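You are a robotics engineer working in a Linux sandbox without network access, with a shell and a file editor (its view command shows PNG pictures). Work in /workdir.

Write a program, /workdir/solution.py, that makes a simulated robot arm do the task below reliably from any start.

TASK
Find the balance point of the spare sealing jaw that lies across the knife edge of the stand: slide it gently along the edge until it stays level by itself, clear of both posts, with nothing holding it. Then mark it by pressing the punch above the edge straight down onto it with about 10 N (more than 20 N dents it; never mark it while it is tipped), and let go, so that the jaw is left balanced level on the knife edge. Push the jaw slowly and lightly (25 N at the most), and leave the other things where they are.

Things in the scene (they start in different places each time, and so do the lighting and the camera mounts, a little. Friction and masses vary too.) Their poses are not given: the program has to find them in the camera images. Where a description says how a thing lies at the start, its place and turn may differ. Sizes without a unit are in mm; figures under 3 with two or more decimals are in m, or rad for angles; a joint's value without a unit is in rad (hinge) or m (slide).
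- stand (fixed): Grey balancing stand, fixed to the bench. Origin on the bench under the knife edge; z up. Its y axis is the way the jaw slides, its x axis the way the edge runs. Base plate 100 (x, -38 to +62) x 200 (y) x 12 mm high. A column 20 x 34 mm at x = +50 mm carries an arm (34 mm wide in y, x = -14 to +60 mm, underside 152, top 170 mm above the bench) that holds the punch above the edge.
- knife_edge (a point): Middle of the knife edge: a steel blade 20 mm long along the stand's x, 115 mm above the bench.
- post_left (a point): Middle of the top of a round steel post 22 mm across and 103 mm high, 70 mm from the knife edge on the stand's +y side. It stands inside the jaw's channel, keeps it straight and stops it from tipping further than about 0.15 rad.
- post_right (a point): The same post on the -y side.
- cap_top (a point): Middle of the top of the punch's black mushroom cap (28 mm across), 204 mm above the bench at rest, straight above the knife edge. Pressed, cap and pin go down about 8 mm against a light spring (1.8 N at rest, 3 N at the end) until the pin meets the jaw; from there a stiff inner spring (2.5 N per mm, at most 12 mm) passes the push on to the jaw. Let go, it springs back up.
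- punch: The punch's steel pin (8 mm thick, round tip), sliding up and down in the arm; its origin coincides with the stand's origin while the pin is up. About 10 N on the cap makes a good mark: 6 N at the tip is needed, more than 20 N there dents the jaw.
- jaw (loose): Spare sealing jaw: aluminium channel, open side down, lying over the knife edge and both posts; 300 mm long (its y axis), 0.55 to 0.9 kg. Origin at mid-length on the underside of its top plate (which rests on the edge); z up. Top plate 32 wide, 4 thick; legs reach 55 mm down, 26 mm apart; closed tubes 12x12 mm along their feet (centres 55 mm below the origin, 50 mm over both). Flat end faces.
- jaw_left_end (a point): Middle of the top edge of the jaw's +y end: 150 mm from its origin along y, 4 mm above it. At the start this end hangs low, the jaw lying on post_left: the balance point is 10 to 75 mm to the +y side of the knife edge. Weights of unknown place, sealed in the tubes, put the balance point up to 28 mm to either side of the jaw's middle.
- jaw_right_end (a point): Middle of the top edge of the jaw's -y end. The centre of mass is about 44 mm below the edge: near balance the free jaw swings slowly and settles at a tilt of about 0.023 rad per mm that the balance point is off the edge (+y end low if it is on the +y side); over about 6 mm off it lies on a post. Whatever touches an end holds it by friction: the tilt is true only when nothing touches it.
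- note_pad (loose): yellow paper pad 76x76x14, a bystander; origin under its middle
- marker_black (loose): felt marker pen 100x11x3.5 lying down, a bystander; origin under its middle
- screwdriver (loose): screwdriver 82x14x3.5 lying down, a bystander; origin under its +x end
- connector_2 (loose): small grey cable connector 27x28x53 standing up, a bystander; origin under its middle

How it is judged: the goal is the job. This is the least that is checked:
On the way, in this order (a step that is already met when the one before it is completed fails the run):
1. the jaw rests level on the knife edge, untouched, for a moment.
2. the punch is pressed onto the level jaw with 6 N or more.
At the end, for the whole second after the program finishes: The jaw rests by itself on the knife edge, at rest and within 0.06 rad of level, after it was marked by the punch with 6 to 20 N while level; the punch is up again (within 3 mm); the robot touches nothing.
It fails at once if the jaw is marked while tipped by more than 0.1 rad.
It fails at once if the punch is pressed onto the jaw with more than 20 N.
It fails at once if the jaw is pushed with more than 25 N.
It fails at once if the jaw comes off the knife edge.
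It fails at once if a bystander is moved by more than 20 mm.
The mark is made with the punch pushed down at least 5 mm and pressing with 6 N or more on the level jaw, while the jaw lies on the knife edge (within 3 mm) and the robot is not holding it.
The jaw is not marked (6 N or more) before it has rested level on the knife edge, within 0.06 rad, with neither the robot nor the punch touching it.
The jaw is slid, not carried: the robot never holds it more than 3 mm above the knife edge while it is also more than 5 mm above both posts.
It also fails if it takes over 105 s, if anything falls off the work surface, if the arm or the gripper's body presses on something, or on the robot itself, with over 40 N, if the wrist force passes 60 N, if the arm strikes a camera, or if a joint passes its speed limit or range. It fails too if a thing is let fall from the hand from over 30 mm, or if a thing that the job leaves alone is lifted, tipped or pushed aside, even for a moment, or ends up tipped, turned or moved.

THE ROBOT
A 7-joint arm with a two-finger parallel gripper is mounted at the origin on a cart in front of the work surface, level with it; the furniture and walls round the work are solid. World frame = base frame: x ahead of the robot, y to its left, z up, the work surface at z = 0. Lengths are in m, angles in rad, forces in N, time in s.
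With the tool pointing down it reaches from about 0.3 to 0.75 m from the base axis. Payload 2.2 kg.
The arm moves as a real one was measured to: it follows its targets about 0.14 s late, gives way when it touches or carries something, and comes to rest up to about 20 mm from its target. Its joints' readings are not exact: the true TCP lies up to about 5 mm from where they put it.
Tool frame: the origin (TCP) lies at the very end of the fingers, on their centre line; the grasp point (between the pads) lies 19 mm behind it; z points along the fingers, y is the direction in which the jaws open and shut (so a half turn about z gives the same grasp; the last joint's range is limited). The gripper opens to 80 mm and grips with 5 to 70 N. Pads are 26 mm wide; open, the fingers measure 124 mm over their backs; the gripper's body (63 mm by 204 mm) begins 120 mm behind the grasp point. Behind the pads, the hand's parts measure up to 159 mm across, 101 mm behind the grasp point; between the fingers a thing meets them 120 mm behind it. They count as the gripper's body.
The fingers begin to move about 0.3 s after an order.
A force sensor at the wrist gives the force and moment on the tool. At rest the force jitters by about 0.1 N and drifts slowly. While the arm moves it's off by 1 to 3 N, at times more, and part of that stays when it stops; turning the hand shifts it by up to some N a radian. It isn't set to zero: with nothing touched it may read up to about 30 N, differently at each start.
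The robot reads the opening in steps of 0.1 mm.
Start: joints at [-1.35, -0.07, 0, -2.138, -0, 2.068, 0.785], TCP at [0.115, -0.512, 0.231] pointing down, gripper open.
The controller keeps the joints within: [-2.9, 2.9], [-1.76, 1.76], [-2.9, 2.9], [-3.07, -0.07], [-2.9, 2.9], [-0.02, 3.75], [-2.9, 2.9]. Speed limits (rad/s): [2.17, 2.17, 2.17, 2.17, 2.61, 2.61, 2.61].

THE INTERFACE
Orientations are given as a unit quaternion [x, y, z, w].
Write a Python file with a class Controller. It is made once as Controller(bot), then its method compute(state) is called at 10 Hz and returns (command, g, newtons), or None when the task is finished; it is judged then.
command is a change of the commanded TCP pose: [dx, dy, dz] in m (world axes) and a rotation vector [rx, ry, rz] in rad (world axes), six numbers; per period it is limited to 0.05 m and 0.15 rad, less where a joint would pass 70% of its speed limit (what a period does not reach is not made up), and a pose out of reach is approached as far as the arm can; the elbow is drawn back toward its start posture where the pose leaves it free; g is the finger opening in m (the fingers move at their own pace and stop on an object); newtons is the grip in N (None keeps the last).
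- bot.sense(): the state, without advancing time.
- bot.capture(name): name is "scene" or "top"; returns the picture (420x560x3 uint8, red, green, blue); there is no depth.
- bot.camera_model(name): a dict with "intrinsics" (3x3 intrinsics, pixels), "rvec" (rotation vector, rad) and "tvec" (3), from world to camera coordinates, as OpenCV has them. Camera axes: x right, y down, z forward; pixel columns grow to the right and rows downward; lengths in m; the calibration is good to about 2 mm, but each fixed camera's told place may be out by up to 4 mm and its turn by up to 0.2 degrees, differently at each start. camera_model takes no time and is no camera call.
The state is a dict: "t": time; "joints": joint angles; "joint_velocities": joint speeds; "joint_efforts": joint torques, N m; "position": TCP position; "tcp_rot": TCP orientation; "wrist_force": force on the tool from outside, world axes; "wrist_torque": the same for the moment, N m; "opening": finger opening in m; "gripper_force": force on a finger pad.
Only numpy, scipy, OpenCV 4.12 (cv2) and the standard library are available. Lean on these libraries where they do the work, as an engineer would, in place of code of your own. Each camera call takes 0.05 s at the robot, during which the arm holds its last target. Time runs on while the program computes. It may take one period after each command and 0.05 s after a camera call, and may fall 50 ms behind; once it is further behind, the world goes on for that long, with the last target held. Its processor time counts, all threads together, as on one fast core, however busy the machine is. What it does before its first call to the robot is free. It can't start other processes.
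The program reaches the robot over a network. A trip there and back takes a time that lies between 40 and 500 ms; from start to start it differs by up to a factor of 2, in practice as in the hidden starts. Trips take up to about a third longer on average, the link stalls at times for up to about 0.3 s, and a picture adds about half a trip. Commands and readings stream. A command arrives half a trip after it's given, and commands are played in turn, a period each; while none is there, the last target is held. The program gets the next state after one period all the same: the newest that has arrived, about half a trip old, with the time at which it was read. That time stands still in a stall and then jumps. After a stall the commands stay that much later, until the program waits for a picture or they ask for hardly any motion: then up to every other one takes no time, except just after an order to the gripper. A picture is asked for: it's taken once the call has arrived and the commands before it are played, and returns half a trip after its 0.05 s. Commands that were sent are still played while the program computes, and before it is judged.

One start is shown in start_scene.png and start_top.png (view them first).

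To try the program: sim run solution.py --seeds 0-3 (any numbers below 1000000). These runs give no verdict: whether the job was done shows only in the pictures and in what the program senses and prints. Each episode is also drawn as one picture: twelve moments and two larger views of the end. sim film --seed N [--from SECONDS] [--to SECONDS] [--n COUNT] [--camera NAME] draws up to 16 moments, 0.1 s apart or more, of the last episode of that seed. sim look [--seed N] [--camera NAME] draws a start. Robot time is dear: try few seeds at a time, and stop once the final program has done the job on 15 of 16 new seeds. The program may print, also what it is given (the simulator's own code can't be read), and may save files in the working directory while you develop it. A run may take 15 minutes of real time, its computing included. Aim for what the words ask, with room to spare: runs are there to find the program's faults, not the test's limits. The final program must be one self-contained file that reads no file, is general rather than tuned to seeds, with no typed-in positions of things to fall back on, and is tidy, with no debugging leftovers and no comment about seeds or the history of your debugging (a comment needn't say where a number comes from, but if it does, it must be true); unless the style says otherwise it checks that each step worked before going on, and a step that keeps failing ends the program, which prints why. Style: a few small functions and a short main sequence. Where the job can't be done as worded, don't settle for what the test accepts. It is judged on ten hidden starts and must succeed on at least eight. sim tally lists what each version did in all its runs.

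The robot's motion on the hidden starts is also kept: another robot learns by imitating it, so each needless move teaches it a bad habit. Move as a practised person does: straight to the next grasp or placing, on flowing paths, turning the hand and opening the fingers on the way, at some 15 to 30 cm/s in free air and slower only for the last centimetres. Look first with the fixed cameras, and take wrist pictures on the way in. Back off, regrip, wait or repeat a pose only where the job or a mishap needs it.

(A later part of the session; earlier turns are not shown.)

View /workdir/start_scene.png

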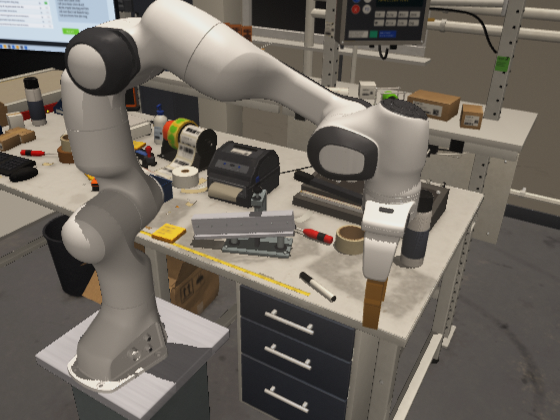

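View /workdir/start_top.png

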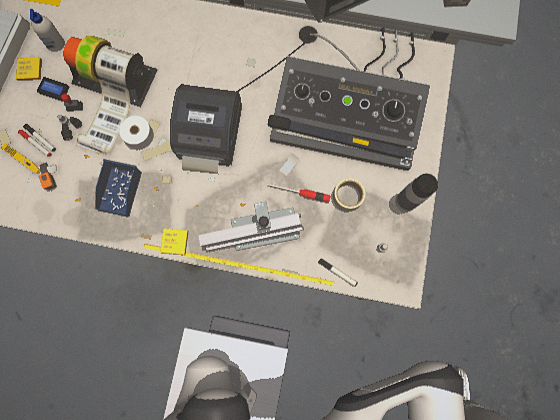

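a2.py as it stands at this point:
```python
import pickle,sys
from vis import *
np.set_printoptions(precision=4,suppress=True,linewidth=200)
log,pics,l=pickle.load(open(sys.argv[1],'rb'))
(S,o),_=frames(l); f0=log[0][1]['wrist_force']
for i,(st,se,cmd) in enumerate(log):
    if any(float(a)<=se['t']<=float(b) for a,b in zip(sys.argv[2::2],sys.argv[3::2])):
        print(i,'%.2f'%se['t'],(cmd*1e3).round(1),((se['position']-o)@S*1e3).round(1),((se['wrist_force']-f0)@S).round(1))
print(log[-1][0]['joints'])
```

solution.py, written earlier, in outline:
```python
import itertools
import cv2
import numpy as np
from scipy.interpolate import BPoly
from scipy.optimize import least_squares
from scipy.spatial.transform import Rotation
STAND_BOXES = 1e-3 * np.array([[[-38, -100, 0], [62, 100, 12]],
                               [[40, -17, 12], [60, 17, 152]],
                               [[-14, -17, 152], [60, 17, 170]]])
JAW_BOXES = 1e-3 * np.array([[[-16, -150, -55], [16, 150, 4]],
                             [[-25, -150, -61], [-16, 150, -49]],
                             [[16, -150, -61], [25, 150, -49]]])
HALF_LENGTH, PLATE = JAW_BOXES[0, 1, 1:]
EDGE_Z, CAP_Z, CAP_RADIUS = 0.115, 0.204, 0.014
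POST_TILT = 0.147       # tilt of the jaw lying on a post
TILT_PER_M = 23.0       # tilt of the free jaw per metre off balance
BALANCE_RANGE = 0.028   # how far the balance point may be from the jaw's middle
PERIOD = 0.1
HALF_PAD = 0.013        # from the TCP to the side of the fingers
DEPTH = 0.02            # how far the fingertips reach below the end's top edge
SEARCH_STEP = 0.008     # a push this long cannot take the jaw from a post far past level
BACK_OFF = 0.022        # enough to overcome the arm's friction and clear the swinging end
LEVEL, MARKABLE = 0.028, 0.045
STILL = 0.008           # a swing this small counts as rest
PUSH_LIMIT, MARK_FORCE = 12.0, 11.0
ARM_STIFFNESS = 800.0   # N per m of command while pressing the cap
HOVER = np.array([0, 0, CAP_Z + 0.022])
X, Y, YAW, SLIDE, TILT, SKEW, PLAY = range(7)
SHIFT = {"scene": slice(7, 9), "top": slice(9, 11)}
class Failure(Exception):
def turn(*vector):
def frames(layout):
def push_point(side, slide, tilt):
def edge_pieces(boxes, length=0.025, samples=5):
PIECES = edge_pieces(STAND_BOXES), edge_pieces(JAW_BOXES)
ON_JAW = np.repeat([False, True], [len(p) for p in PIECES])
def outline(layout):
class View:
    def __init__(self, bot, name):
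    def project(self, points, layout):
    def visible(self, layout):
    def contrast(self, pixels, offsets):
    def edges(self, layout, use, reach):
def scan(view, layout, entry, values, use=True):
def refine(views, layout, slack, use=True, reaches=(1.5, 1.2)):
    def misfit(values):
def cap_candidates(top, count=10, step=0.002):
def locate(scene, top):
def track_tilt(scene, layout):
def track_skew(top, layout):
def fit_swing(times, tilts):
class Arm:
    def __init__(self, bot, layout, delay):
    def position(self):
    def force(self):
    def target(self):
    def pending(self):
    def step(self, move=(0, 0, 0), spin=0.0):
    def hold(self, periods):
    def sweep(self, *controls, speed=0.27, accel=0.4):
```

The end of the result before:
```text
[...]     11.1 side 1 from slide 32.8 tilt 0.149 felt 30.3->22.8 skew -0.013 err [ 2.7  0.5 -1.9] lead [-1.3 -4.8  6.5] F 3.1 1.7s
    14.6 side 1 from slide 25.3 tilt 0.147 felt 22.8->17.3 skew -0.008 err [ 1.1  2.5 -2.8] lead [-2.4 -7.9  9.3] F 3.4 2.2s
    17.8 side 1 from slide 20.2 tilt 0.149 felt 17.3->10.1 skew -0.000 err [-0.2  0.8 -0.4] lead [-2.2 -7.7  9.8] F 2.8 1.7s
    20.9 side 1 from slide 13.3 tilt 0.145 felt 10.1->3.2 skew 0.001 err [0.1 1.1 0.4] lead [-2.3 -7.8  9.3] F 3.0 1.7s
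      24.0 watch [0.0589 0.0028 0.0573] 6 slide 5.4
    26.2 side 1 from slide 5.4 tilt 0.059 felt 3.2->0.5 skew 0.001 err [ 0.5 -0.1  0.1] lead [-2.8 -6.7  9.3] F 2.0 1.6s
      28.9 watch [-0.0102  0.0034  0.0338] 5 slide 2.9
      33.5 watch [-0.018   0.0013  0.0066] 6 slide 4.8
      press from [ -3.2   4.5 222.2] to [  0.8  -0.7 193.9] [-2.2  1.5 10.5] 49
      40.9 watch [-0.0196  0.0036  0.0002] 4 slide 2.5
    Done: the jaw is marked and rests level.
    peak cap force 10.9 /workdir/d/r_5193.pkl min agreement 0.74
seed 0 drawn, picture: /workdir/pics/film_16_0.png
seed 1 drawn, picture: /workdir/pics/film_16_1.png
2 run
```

```bash
cd /workdir; cat > a3.py <<'E'
import pickle,sys
from solution import *
np.set_printoptions(precision=4,suppress=True,linewidth=200)
class B:
    def __init__(s,p): s.d=p[1]; s.s=p[2]
    def capture(s,n): return s.d[n]
    def sense(s): return s.s
    def camera_model(s,n): return s.d[n+'_m']
def draw(v,l,k=6):
    c=np.round(v.project(np.array([l[0],l[1]+.02,.09]),l)).astype(int)-[75,35]
    im=cv2.resize(v.image[c[1]:c[1]+70,c[0]:c[0]+150].astype(np.uint8),None,fx=k,fy=k,interpolation=cv2.INTER_CUBIC)
    i,n,pl,_=v.edges(l,ON_JAW,1.2); p=v.project(outline(l)[i,2],l); e=p+n*(pl-(p*n).sum(1))[:,None]
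    for a,b in zip(p,e):
        for q,col in((a,(255,0,0)),(b,(0,255,0))): cv2.circle(im,tuple(np.round((q-c+.5)*k-.5).astype(int).tolist()),2,col,-1)
    return im
if __name__=='__main__':
  log,pics,l=pickle.load(open(sys.argv[1],'rb')); T=[]
  for p in pics:
    n=list(p[1])[0]; v=View(B(p),n)
    if n=='top':
        l,_=scan(v,l,SLIDE,l[SLIDE]+np.linspace(-.035,.01,30),ON_JAW)
        l[SKEW]=track_skew(v,l); print('top',l[SKEW],refine([v],l,{SLIDE:.005,SKEW:.02,PLAY:.003},ON_JAW)[0][3:7])
    else:
        l,q=track_tilt(v,l); l2,q2=refine([v],l,{SLIDE:.01,TILT:.05,PLAY:.005},ON_JAW)
        print('%.1f'%v.time,l[3:7],round(q,2),l2[3:7],round(q2,2))
    T.append(draw(v,l))
  T=[T[i] for i in(0,1,3,2,9,8,13,12,-6,-12)]
  cv2.imwrite('m.png',np.vstack([np.hstack(T[i:i+2]) for i in range(0,10,2)])[...,::-1])
E
python3 a3.py d/r_5193.pkl; python3 a3.py d/r_5492.pkl
```

View /workdir/m.png

```text
0.3 [ 0.0435  0.149  -0.0004  0.001 ] 0.76 [ 0.0438  0.1487 -0.0004  0.001 ] 0.75
top -0.0005800614270168225 [ 0.0441  0.149  -0.0007  0.001 ]
top -0.012790839121590198 [ 0.0337  0.149  -0.0117  0.0006]
8.4 [ 0.033   0.1491 -0.0128  0.001 ] 0.76 [ 0.0328  0.1485 -0.0128  0.0008] 0.76
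top -0.013059946562858258 [ 0.0265  0.1491 -0.0129  0.0009]
11.5 [ 0.0254  0.1477 -0.0131  0.001 ] 0.75 [ 0.0253  0.1474 -0.0131  0.0011] 0.79
top -0.008180113189086683 [ 0.0174  0.1477 -0.008   0.001 ]
15.1 [ 0.0199  0.1491 -0.0082  0.001 ] 0.76 [ 0.02    0.149  -0.0082  0.0011] 0.75
top -0.0006149592013020762 [ 0.0105  0.1491 -0.0005  0.0011]
18.2 [ 0.0131  0.1457 -0.0006  0.001 ] 0.76 [ 0.0135  0.1455 -0.0006  0.0012] 0.74
top 0.0005262542246574041 [0.0038 0.1457 0.0009 0.0011]
21.3 [ 0.0078 -0.0265  0.0005  0.001 ] 0.81 [ 0.0078 -0.0263  0.0005  0.0013] 0.82
21.6 [0.0061 0.1389 0.0005 0.001 ] 0.75 [0.006  0.1382 0.0005 0.0013] 0.79
22.1 [0.0065 0.0302 0.0005 0.001 ] 0.85 [0.0066 0.0308 0.0005 0.0014] 0.82
22.5 [0.0062 0.0741 0.0005 0.001 ] 0.74 [0.0063 0.0742 0.0005 0.0012] 0.76
23.1 [0.0036 0.1269 0.0005 0.001 ] 0.81 [0.0031 0.1262 0.0005 0.0013] 0.82
23.6 [0.0056 0.0155 0.0005 0.001 ] 0.79 [0.0064 0.0149 0.0005 0.0012] 0.82
24.0 [0.0056 0.097  0.0005 0.001 ] 0.84 [0.0055 0.0961 0.0005 0.0014] 0.82
26.6 [ 0.0027 -0.068   0.0005  0.001 ] 0.9 [ 0.0027 -0.0682  0.0005  0.0012] 0.85
26.9 [0.0037 0.0393 0.0005 0.001 ] 0.81 [0.0037 0.0395 0.0005 0.001 ] 0.82
27.4 [ 0.003  -0.0313  0.0005  0.001 ] 0.82 [ 0.0029 -0.0312  0.0005  0.0012] 0.81
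27.8 [0.0025 0.002  0.0005 0.001 ] 0.85 [0.0024 0.0021 0.0005 0.0012] 0.79
28.4 [0.0038 0.028  0.0005 0.001 ] 0.82 [0.0038 0.0279 0.0005 0.0013] 0.81
28.9 [ 0.003  -0.0335  0.0005  0.001 ] 0.84 [ 0.003  -0.0333  0.0005  0.0011] 0.82
31.1 [ 0.0036 -0.0334  0.0005  0.001 ] 0.79 [ 0.0048 -0.0323  0.0005  0.002 ] 0.84
31.6 [ 0.0025 -0.02    0.0005  0.001 ] 0.75 [ 0.0025 -0.0187  0.0005  0.0017] 0.76
32.0 [ 0.0039 -0.0155  0.0005  0.001 ] 0.78 [ 0.0048 -0.0142  0.0005  0.0018] 0.84
32.6 [ 0.0038 -0.0238  0.0005  0.001 ] 0.79 [ 0.0047 -0.0224  0.0005  0.0019] 0.82
33.1 [ 0.0038 -0.0166  0.0005  0.001 ] 0.79 [ 0.0046 -0.0155  0.0005  0.0017] 0.84
33.5 [ 0.0037 -0.0172  0.0005  0.001 ] 0.82 [ 0.0047 -0.0166  0.0005  0.0017] 0.82
39.4 [ 0.005  -0.0201  0.0005  0.001 ] 0.81 [ 0.005  -0.019   0.0005  0.0018] 0.84
39.9 [ 0.0024 -0.0195  0.0005  0.001 ] 0.79 [ 0.0025 -0.0187  0.0005  0.0016] 0.78
40.3 [ 0.0025 -0.02    0.0005  0.001 ] 0.79 [ 0.0049 -0.0185  0.0005  0.0017] 0.81
40.9 [ 0.0039 -0.0195  0.0005  0.001 ] 0.79 [ 0.0048 -0.0184  0.0005  0.0018] 0.81
0.3 [ 0.0604  0.1465 -0.0041  0.0018] 0.84 [ 0.06    0.1446 -0.0041  0.0012] 0.9
top -0.004739311074944437 [ 0.06    0.1465 -0.0047  0.0019]
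top -0.009481225903704761 [ 0.031   0.1465 -0.01    0.0007]
9.4 [ 0.0307  0.1487 -0.0095  0.0018] 0.71 [ 0.0289  0.1447 -0.0095  0.0001] 0.85
top 0.006463451145586661 [0.0201 0.1487 0.0065 0.0008]
12.6 [0.0242 0.1464 0.0065 0.0018] 0.74 [0.023  0.1452 0.0065 0.0005] 0.81
top 0.01690082071121654 [0.018  0.1464 0.0169 0.0015]
15.8 [0.0184 0.145  0.0169 0.0018] 0.69 [0.0168 0.1439 0.0169 0.001 ] 0.79
top 0.005996618544788234 [0.0101 0.145  0.006  0.0007]
19.0 [0.0127 0.1401 0.006  0.0018] 0.71 [0.0117 0.1413 0.006  0.0003] 0.78
top 0.002314448500082401 [0.0036 0.1401 0.0026 0.0003]
22.1 [0.0057 0.1375 0.0023 0.0018] 0.69 [ 0.0043  0.1406  0.0023 -0.0002] 0.85
top -0.0018551515198821245 [-0.0035  0.1375 -0.0018 -0.    ]
25.4 [-0.0011  0.1314 -0.0019  0.0018] 0.72 [-0.0026  0.1351 -0.0019 -0.0002] 0.82
25.8 [-0.0014  0.1326 -0.0019  0.0018] 0.75 [-0.0027  0.1358 -0.0019 -0.0002] 0.81
26.3 [-0.001   0.1307 -0.0019  0.0018] 0.68 [-0.0027  0.1354 -0.0019 -0.0002] 0.82
26.7 [-0.0012  0.1322 -0.0019  0.0018] 0.75 [-0.0027  0.1351 -0.0019 -0.0001] 0.82
27.5 [-0.0012  0.1316 -0.0019  0.0018] 0.69 [-0.0033  0.136  -0.0019 -0.0003] 0.82
28.0 [-0.0013  0.1314 -0.0019  0.0018] 0.72 [-0.0027  0.1356 -0.0019 -0.0002] 0.82
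top -0.005915961685170636 [-0.0102  0.1314 -0.0055  0.0001]
31.2 [-0.0103 -0.1595 -0.0059  0.0018] 0.57 [-0.0111 -0.1502 -0.0059 -0.0001] 0.76
31.6 [-0.0078  0.097  -0.0059  0.0018] 0.68 [-0.0094  0.1038 -0.0059 -0.0002] 0.87
32.1 [-0.0083 -0.0449 -0.0059  0.0018] 0.63 [-0.0096 -0.0371 -0.0059 -0.0002] 0.76
32.6 [-0.0081 -0.064  -0.0059  0.0018] 0.59 [-0.0096 -0.0543 -0.0059 -0.0003] 0.76
33.2 [-0.008   0.0721 -0.0059  0.0018] 0.68 [-0.0096  0.0807 -0.0059 -0.0003] 0.84
33.7 [-0.008  -0.0153 -0.0059  0.0018] 0.6 [-0.0097 -0.0052 -0.0059 -0.0004] 0.76
34.1 [-0.0103 -0.0636 -0.0059  0.0018] 0.57 [-0.0102 -0.0544 -0.0059 -0.0003] 0.78
39.5 [-0.0073  0.0128 -0.0059  0.0018] 0.62 [-0.0076  0.0105 -0.0059 -0.0004] 0.87
39.9 [-0.0068  0.0246 -0.0059  0.0018] 0.63 [-0.0078  0.0252 -0.0059 -0.0004] 0.87
40.4 [-0.0058  0.0239 -0.0059  0.0018] 0.62 [-0.0108  0.0234 -0.0059 -0.0004] 0.84
40.8 [-0.0107  0.0169 -0.0059  0.0018] 0.63 [-0.0122  0.0207 -0.0059 -0.0003] 0.81
41.4 [-0.0107  0.0166 -0.0059  0.0018] 0.62 [-0.0124  0.0195 -0.0059 -0.0003] 0.81
41.9 [-0.0118  0.0152 -0.0059  0.0018] 0.62 [-0.0126  0.0196 -0.0059 -0.0004] 0.81
44.1 [-0.0072  0.0226 -0.0059  0.0018] 0.63 [-0.0085  0.0179 -0.0059 -0.0005] 0.78
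44.6 [-0.0076  0.0178 -0.0059  0.0018] 0.62 [-0.0085  0.0173 -0.0059 -0.0005] 0.79
45.0 [-0.0076  0.0177 -0.0059  0.0018] 0.63 [-0.0086  0.0177 -0.0059 -0.0004] 0.81
45.7 [-0.0076  0.0193 -0.0059  0.0018] 0.66 [-0.0085  0.0182 -0.0059 -0.0004] 0.78
46.2 [-0.0075  0.0177 -0.0059  0.0018] 0.63 [-0.0085  0.0179 -0.0059 -0.0004] 0.79
52.6 [-0.0071  0.0245 -0.0059  0.0018] 0.65 [-0.0084  0.02   -0.0059 -0.0002] 0.78
53.1 [-0.0074  0.0177 -0.0059  0.0018] 0.69 [-0.0084  0.0188 -0.0059 -0.0003] 0.84
53.5 [-0.0072  0.0188 -0.0059  0.0018] 0.68 [-0.0085  0.0181 -0.0059 -0.0003] 0.82
54.1 [-0.0074  0.0187 -0.0059  0.0018] 0.66 [-0.0085  0.0182 -0.0059 -0.0003] 0.82
54.6 [-0.0074  0.0178 -0.0059  0.0018] 0.66 [-0.0084  0.0177 -0.0059 -0.0003] 0.82
```

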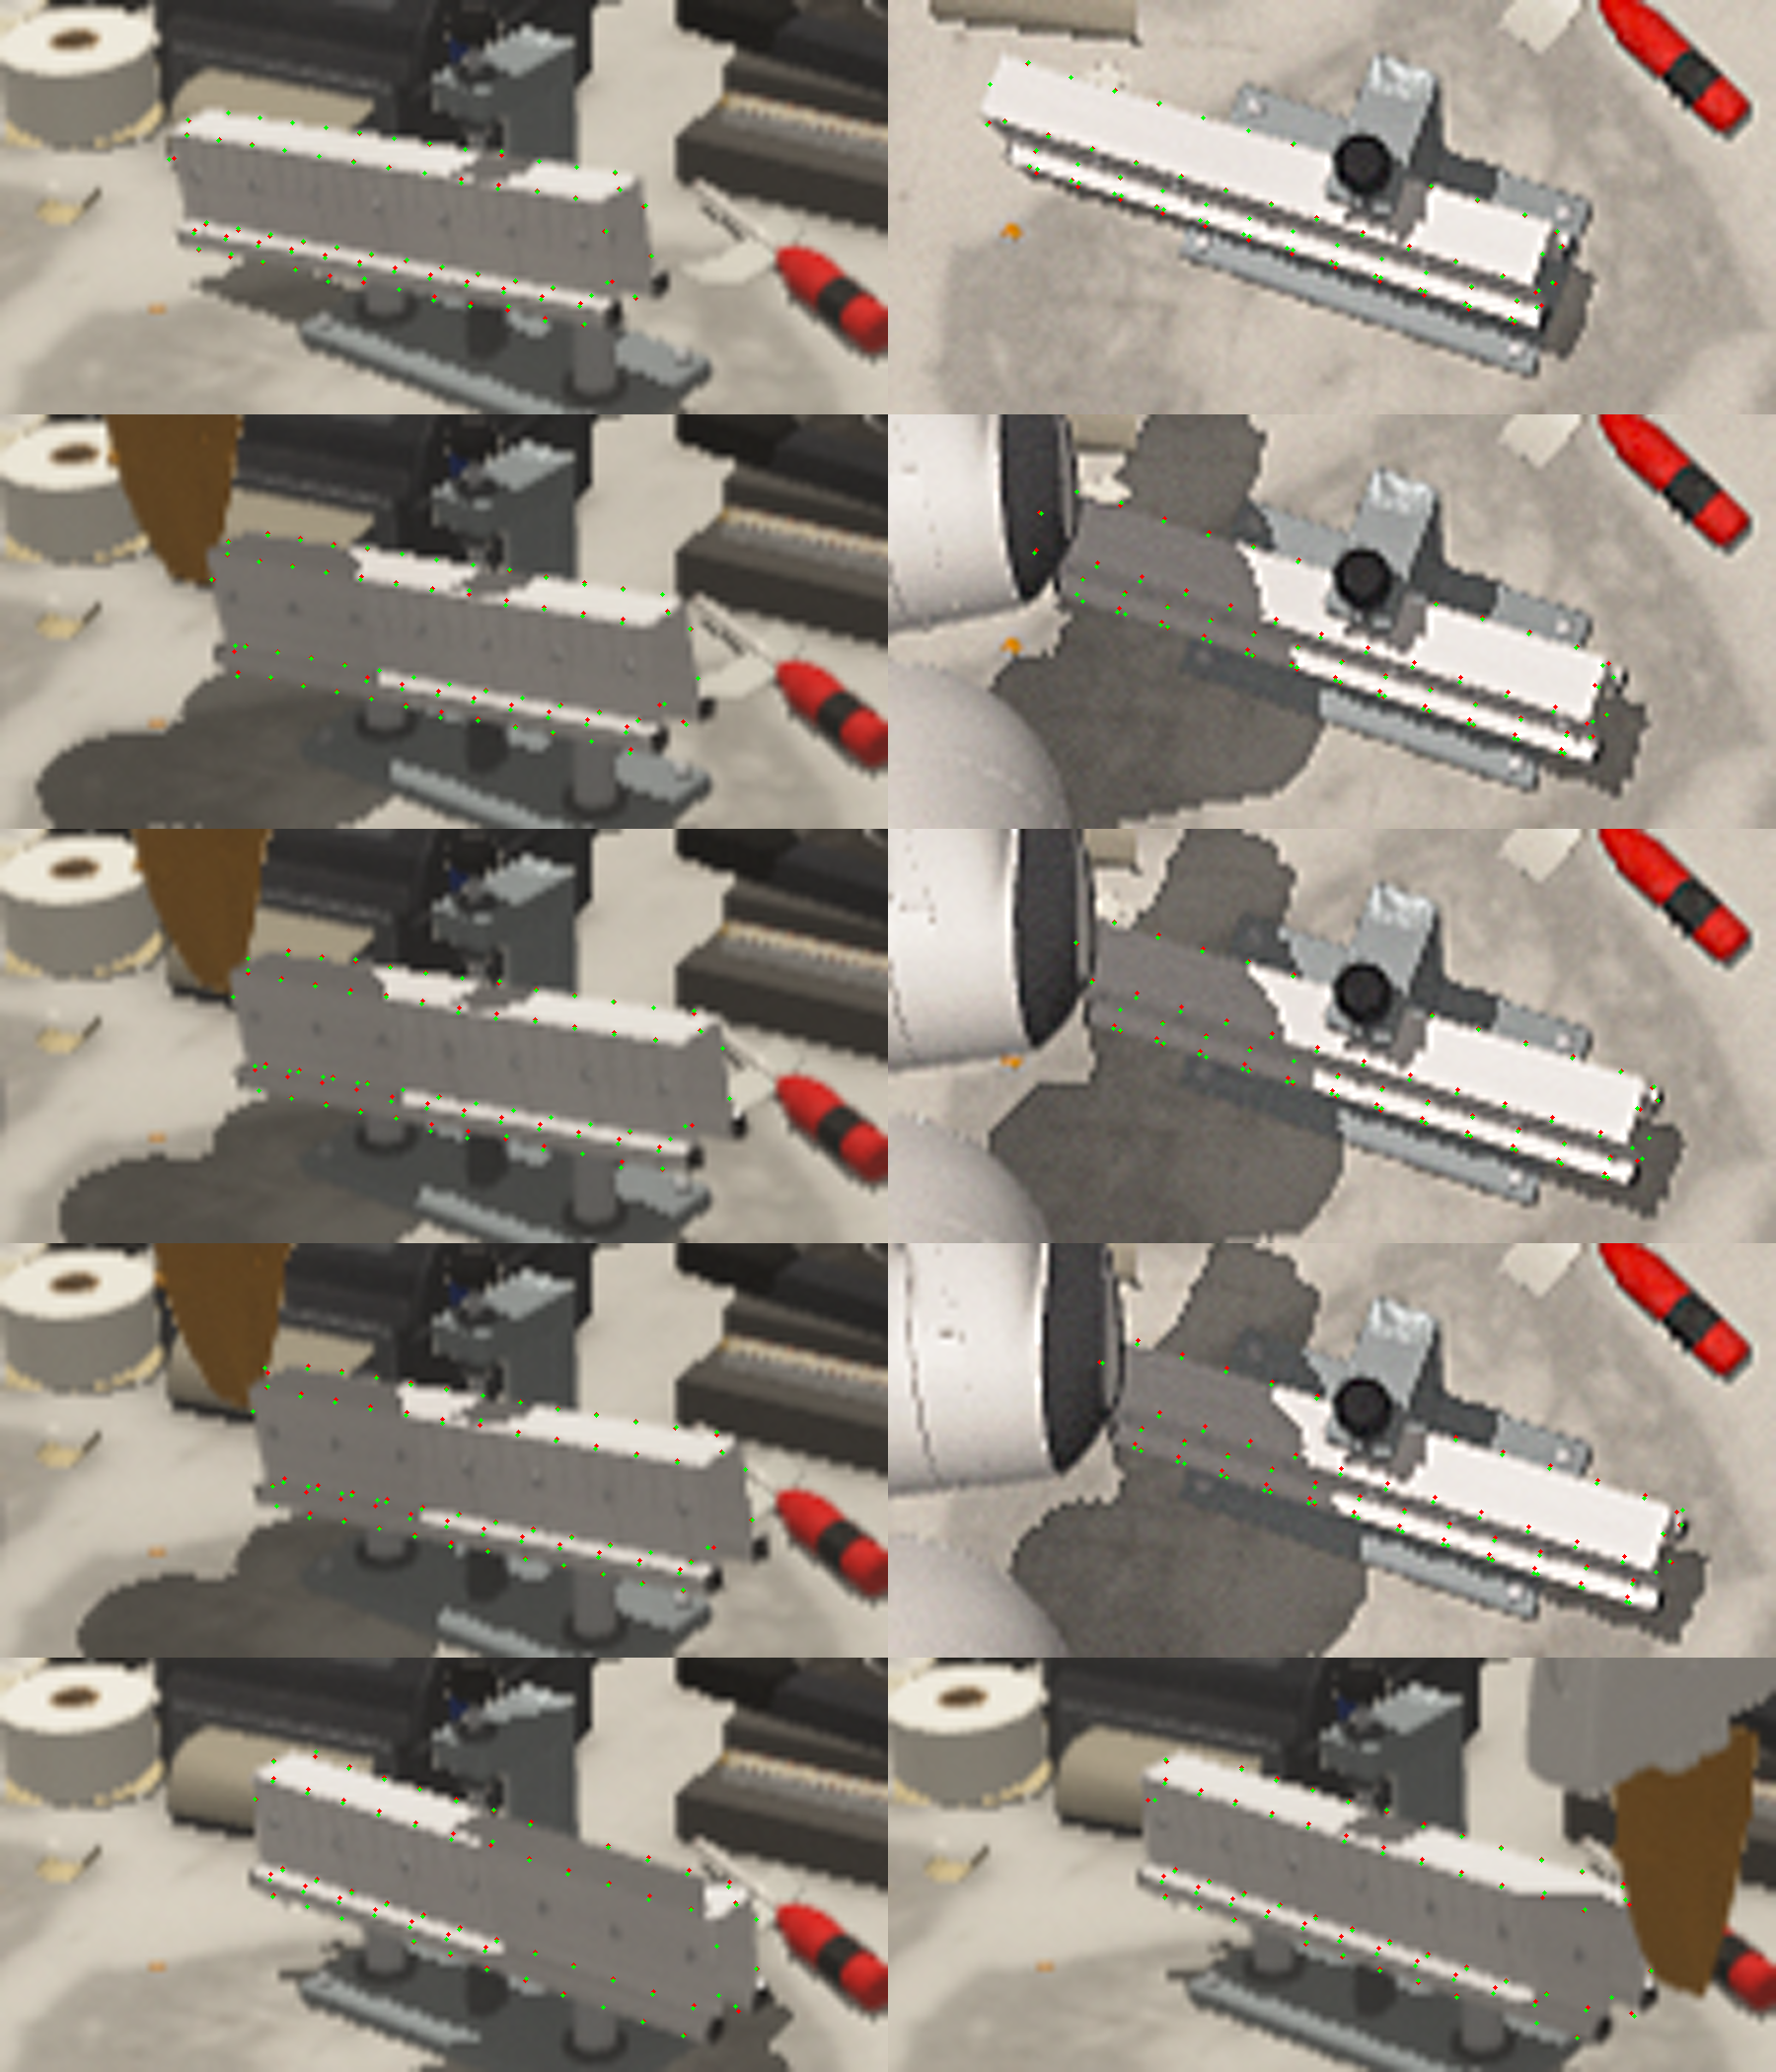

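```bash
cd /workdir; python3 a2.py d/r_5492.pkl 46 52.5 | awk 'NR%2'; python3 a2.py d/r_5492.pkl 34 39.5 | awk 'NR%2'
cat > mc.py <<'E'
from solution import *
r=np.random.default_rng(0)
for nmin in(3,4):
  for swing in (np.inf,STILL):
    E=[];N=[];A=[]
    for k in range(250):
        c=r.uniform(-.03,.12) if swing>1 else r.uniform(-.03,.03); a=(.147-c)*r.uniform(0,1)*(1 if swing>1 else .4); w=r.uniform(6.3,9.3); dc=r.uniform(.15,.3); ph=r.uniform(0,6.3); dt=r.uniform(.22,.5)
        t=0;S=[]
        for p in itertools.cycle((1,0,2)):
            stall=r.uniform(0,.3)*(r.random()<.06)
            S.append((t+r.normal()*.015+stall,c+a*np.exp(-dc*t)*np.cos(w*t+ph)+r.normal()*.0012))
            if len(S)>=nmin:
                m,d,am=fit_swing(*np.transpose(S[-10:]))
                if d<.004 and am<swing: break
            t+=dt+p*.1+stall
        E.append(abs(m-c));N.append(len(S));A.append(a*np.exp(-dc*t))
    print(nmin,swing,np.percentile(E,[50,90,99,100]).round(4),np.percentile(N,[10,50,90,100]),np.percentile(A,[50,90,99,100]).round(4))
E
OMP_NUM_THREADS=1 python3 mc.py
```

```text
302 46.19 [  0.   0. 224.] [ -2.1   2.6 224.5] [-1.8 -7.6 -0.1]
304 46.39 [  0.   0. 220.] [ -2.1   2.6 224.5] [-2.  -7.5  0.1]
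306 46.59 [  0.4  -0.5 216. ] [ -1.9   2.6 224.5] [-1.8 -7.4  0.3]
308 46.79 [  0.9  -1.2 213. ] [ -2.    2.5 222.7] [-2.  -7.2  0.3]
310 46.98 [  1.4  -1.7 210.4] [ -2.3   2.4 219.3] [-1.8 -6.9 -0.1]
312 47.18 [  1.6  -1.7 207.1] [ -1.9   1.5 215.4] [-1.8 -7.4 -0.2]
314 47.39 [  1.8  -1.8 203.3] [ -1.2   0.9 212.6] [-1.8 -7.4  0.2]
316 47.57 [  1.9  -1.9 200.4] [ -0.9   0.8 210.2] [-1.8 -7.3  0. ]
318 47.78 [  2.   -2.2 198.1] [ -0.6   0.9 206.3] [-1.8 -7.3  0.9]
320 47.98 [  2.1  -2.3 195. ] [ -0.6   0.9 204.7] [-1.9 -7.4  1.3]
322 48.18 [  2.2  -2.4 191.9] [ -0.6   0.8 203.2] [-2.  -7.5  1.6]
324 48.37 [  2.2  -2.4 189.5] [ -0.6   0.8 201.1] [-2.3 -7.2  1.9]
326 48.58 [  2.2  -2.4 187.2] [ -0.5   0.8 198.2] [-2.6 -7.2  2.9]
328 48.79 [  2.2  -2.4 184.8] [ -0.5   0.8 197.5] [-3.2 -7.2  3.9]
330 48.98 [  2.2  -2.4 184.1] [ -0.4   0.9 196.8] [-3.1 -7.5  5.2]
332 49.18 [  2.2  -2.4 182.8] [ -0.4   0.8 196.3] [-3.9 -7.1  5.9]
334 49.38 [  2.2  -2.4 181.8] [ -0.4   0.9 196. ] [-3.7 -7.3  6.8]
336 49.58 [  2.2  -2.4 180.6] [ -0.4   0.9 195.8] [-4.2 -7.2  7.5]
338 49.79 [  2.2  -2.4 179.6] [ -0.4   0.9 195.5] [-4.2 -7.   7.6]
340 49.98 [  2.2  -2.4 179.2] [ -0.3   0.9 195.1] [-4.4 -7.2  8.1]
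342 50.19 [  2.2  -2.4 178.6] [ -0.3   0.9 194.9] [-4.4 -7.5  8.8]
344 50.37 [  2.2  -2.4 178. ] [ -0.3   0.9 194.8] [-4.4 -7.4  9.1]
346 50.57 [  2.2  -2.4 177.5] [ -0.3   0.9 194.7] [-4.4 -7.3  9.1]
348 50.73 [  2.2  -2.4 177.4] [ -0.3   0.9 194.5] [-4.8 -7.4  9.5]
350 50.99 [  2.2  -2.4 176.9] [ -0.3   0.9 194.4] [-4.5 -7.1  9.9]
352 51.18 [  2.2  -2.4 176.5] [ -0.3   0.9 194.4] [-4.7 -7.3  9.7]
354 51.38 [  2.2  -2.4 180.4] [ -0.3   0.9 194.3] [-4.5 -7.3 10. ]
356 51.58 [  2.2  -2.4 200.4] [ -0.3   0.9 194.2] [-4.8 -7.4 10.1]
358 51.77 [  2.2  -2.4 227.4] [ -0.3   0.9 194.1] [-4.6 -7.7  9.9]
360 51.99 [  2.2  -2.4 241. ] [  0.1   0.9 195.2] [-5.5 -8.1  8. ]
226 34.07 [ -3.8 167.6  90.9] [ -3.9 160.9  81.3] [-1.9 -7.7 -0.2]
228 34.27 [ -3.8 167.8 110.9] [ -3.9 160.9  81.3] [-1.5 -7.8  0.1]
230 34.48 [ -3.7 161.  146.2] [ -2.9 161.3  82.2] [-1.7 -7.6 -0.3]
232 34.68 [ -3.4 135.5 189.9] [  1.  163.   90.7] [-1.6 -7.8 -0.7]
234 34.88 [ -3.   93.2 223.1] [  2.1 163.  116.9] [-2.8 -5.   0.4]
236 35.07 [ -2.5  43.  242.5] [  2.4 151.7 158.5] [-1.6 -6.8 -1.3]
238 35.28 [ -2.  -10.4 249.9] [  4.8 110.9 205.5] [-3.3 -7.2  2.2]
240 35.48 [ -1.4 -64.2 246.1] [  8.6  62.2 233.3] [-3.7 -8.   1.6]
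242 35.67 [  -0.9 -115.8  230.6] [ 10.5   8.8 245.3] [-1.  -7.4  0.7]
244 35.88 [  -0.5 -160.8  201.2] [  9.2 -45.7 244.9] [-2.4 -7.3  0.1]
246 36.08 [  -0.2 -189.1  162. ] [  4.3 -99.2 235.8] [-1.6 -6.8  1.2]
248 36.27 [  -0.  -198.7  126.9] [  -0.6 -147.7  217.6] [-2.6 -8.4  1.3]
250 36.48 [  -0.  -199.5  102.7] [  -3.1 -183.3  183.6] [-1.2 -8.2  0.5]
252 36.67 [   0.  -198.7   93.4] [  -3.3 -199.9  142.7] [-0.7 -8.3 -0.8]
254 36.87 [   0.  -195.7   93.4] [  -2.8 -203.5  111.8] [-2.7 -8.5 -0.2]
256 37.08 [   0.  -189.7   93.6] [  -2.2 -201.8   94. ] [-1.9 -8.   0. ]
258 37.28 [   0.  -183.7   93.8] [  -1.5 -199.9   91.7] [-1.6 -7.8  0.1]
260 37.48 [   0.  -177.7   93.9] [  -0.6 -195.5   91.4] [-1.8 -8.  -0.4]
262 37.68 [   0.  -172.    94.1] [   0.7 -188.8   91.1] [-1.8 -7.7  0.1]
264 37.88 [   0.  -169.4   94.1] [   1.6 -182.8   90.8] [-1.8 -7.5  0.4]
266 38.08 [   0.  -169.4   94.1] [   2.3 -176.3   90.2] [-1.8 -7.3  0.6]
268 38.28 [   0.  -169.4   94.1] [   2.9 -172.8   89.8] [-1.7 -8.3 -0.4]
270 38.48 [  -0.8 -173.3   94.1] [   2.8 -172.7   89.6] [-1.5 -8.2 -0.1]
272 38.66 [  -3.8 -188.6   94.1] [   2.8 -172.6   89.6] [-1.8 -8.3  0.1]
274 38.87 [  -4.4 -191.4   94.1] [   2.7 -173.    89.5] [-1.8 -7.2  0.3]
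[-0.0147  0.0132  0.0258 -2.0316  0.0226  2.0488 -0.6548]
3 inf [0.0011 0.004  0.009  0.0206] [ 5.  6.  8. 11.] [0.0243 0.0587 0.0868 0.1016]
3 0.008 [0.0004 0.0014 0.0036 0.0058] [ 5. 12. 23. 32.] [0.0077 0.0089 0.0108 0.0128]
4 inf [0.001  0.0038 0.0094 0.0217] [ 5.  6.  8. 12.] [0.0248 0.0631 0.096  0.0989]
4 0.008 [0.0005 0.0015 0.004  0.005 ] [ 5. 13. 22. 37.] [0.0076 0.0096 0.0123 0.0131]
```

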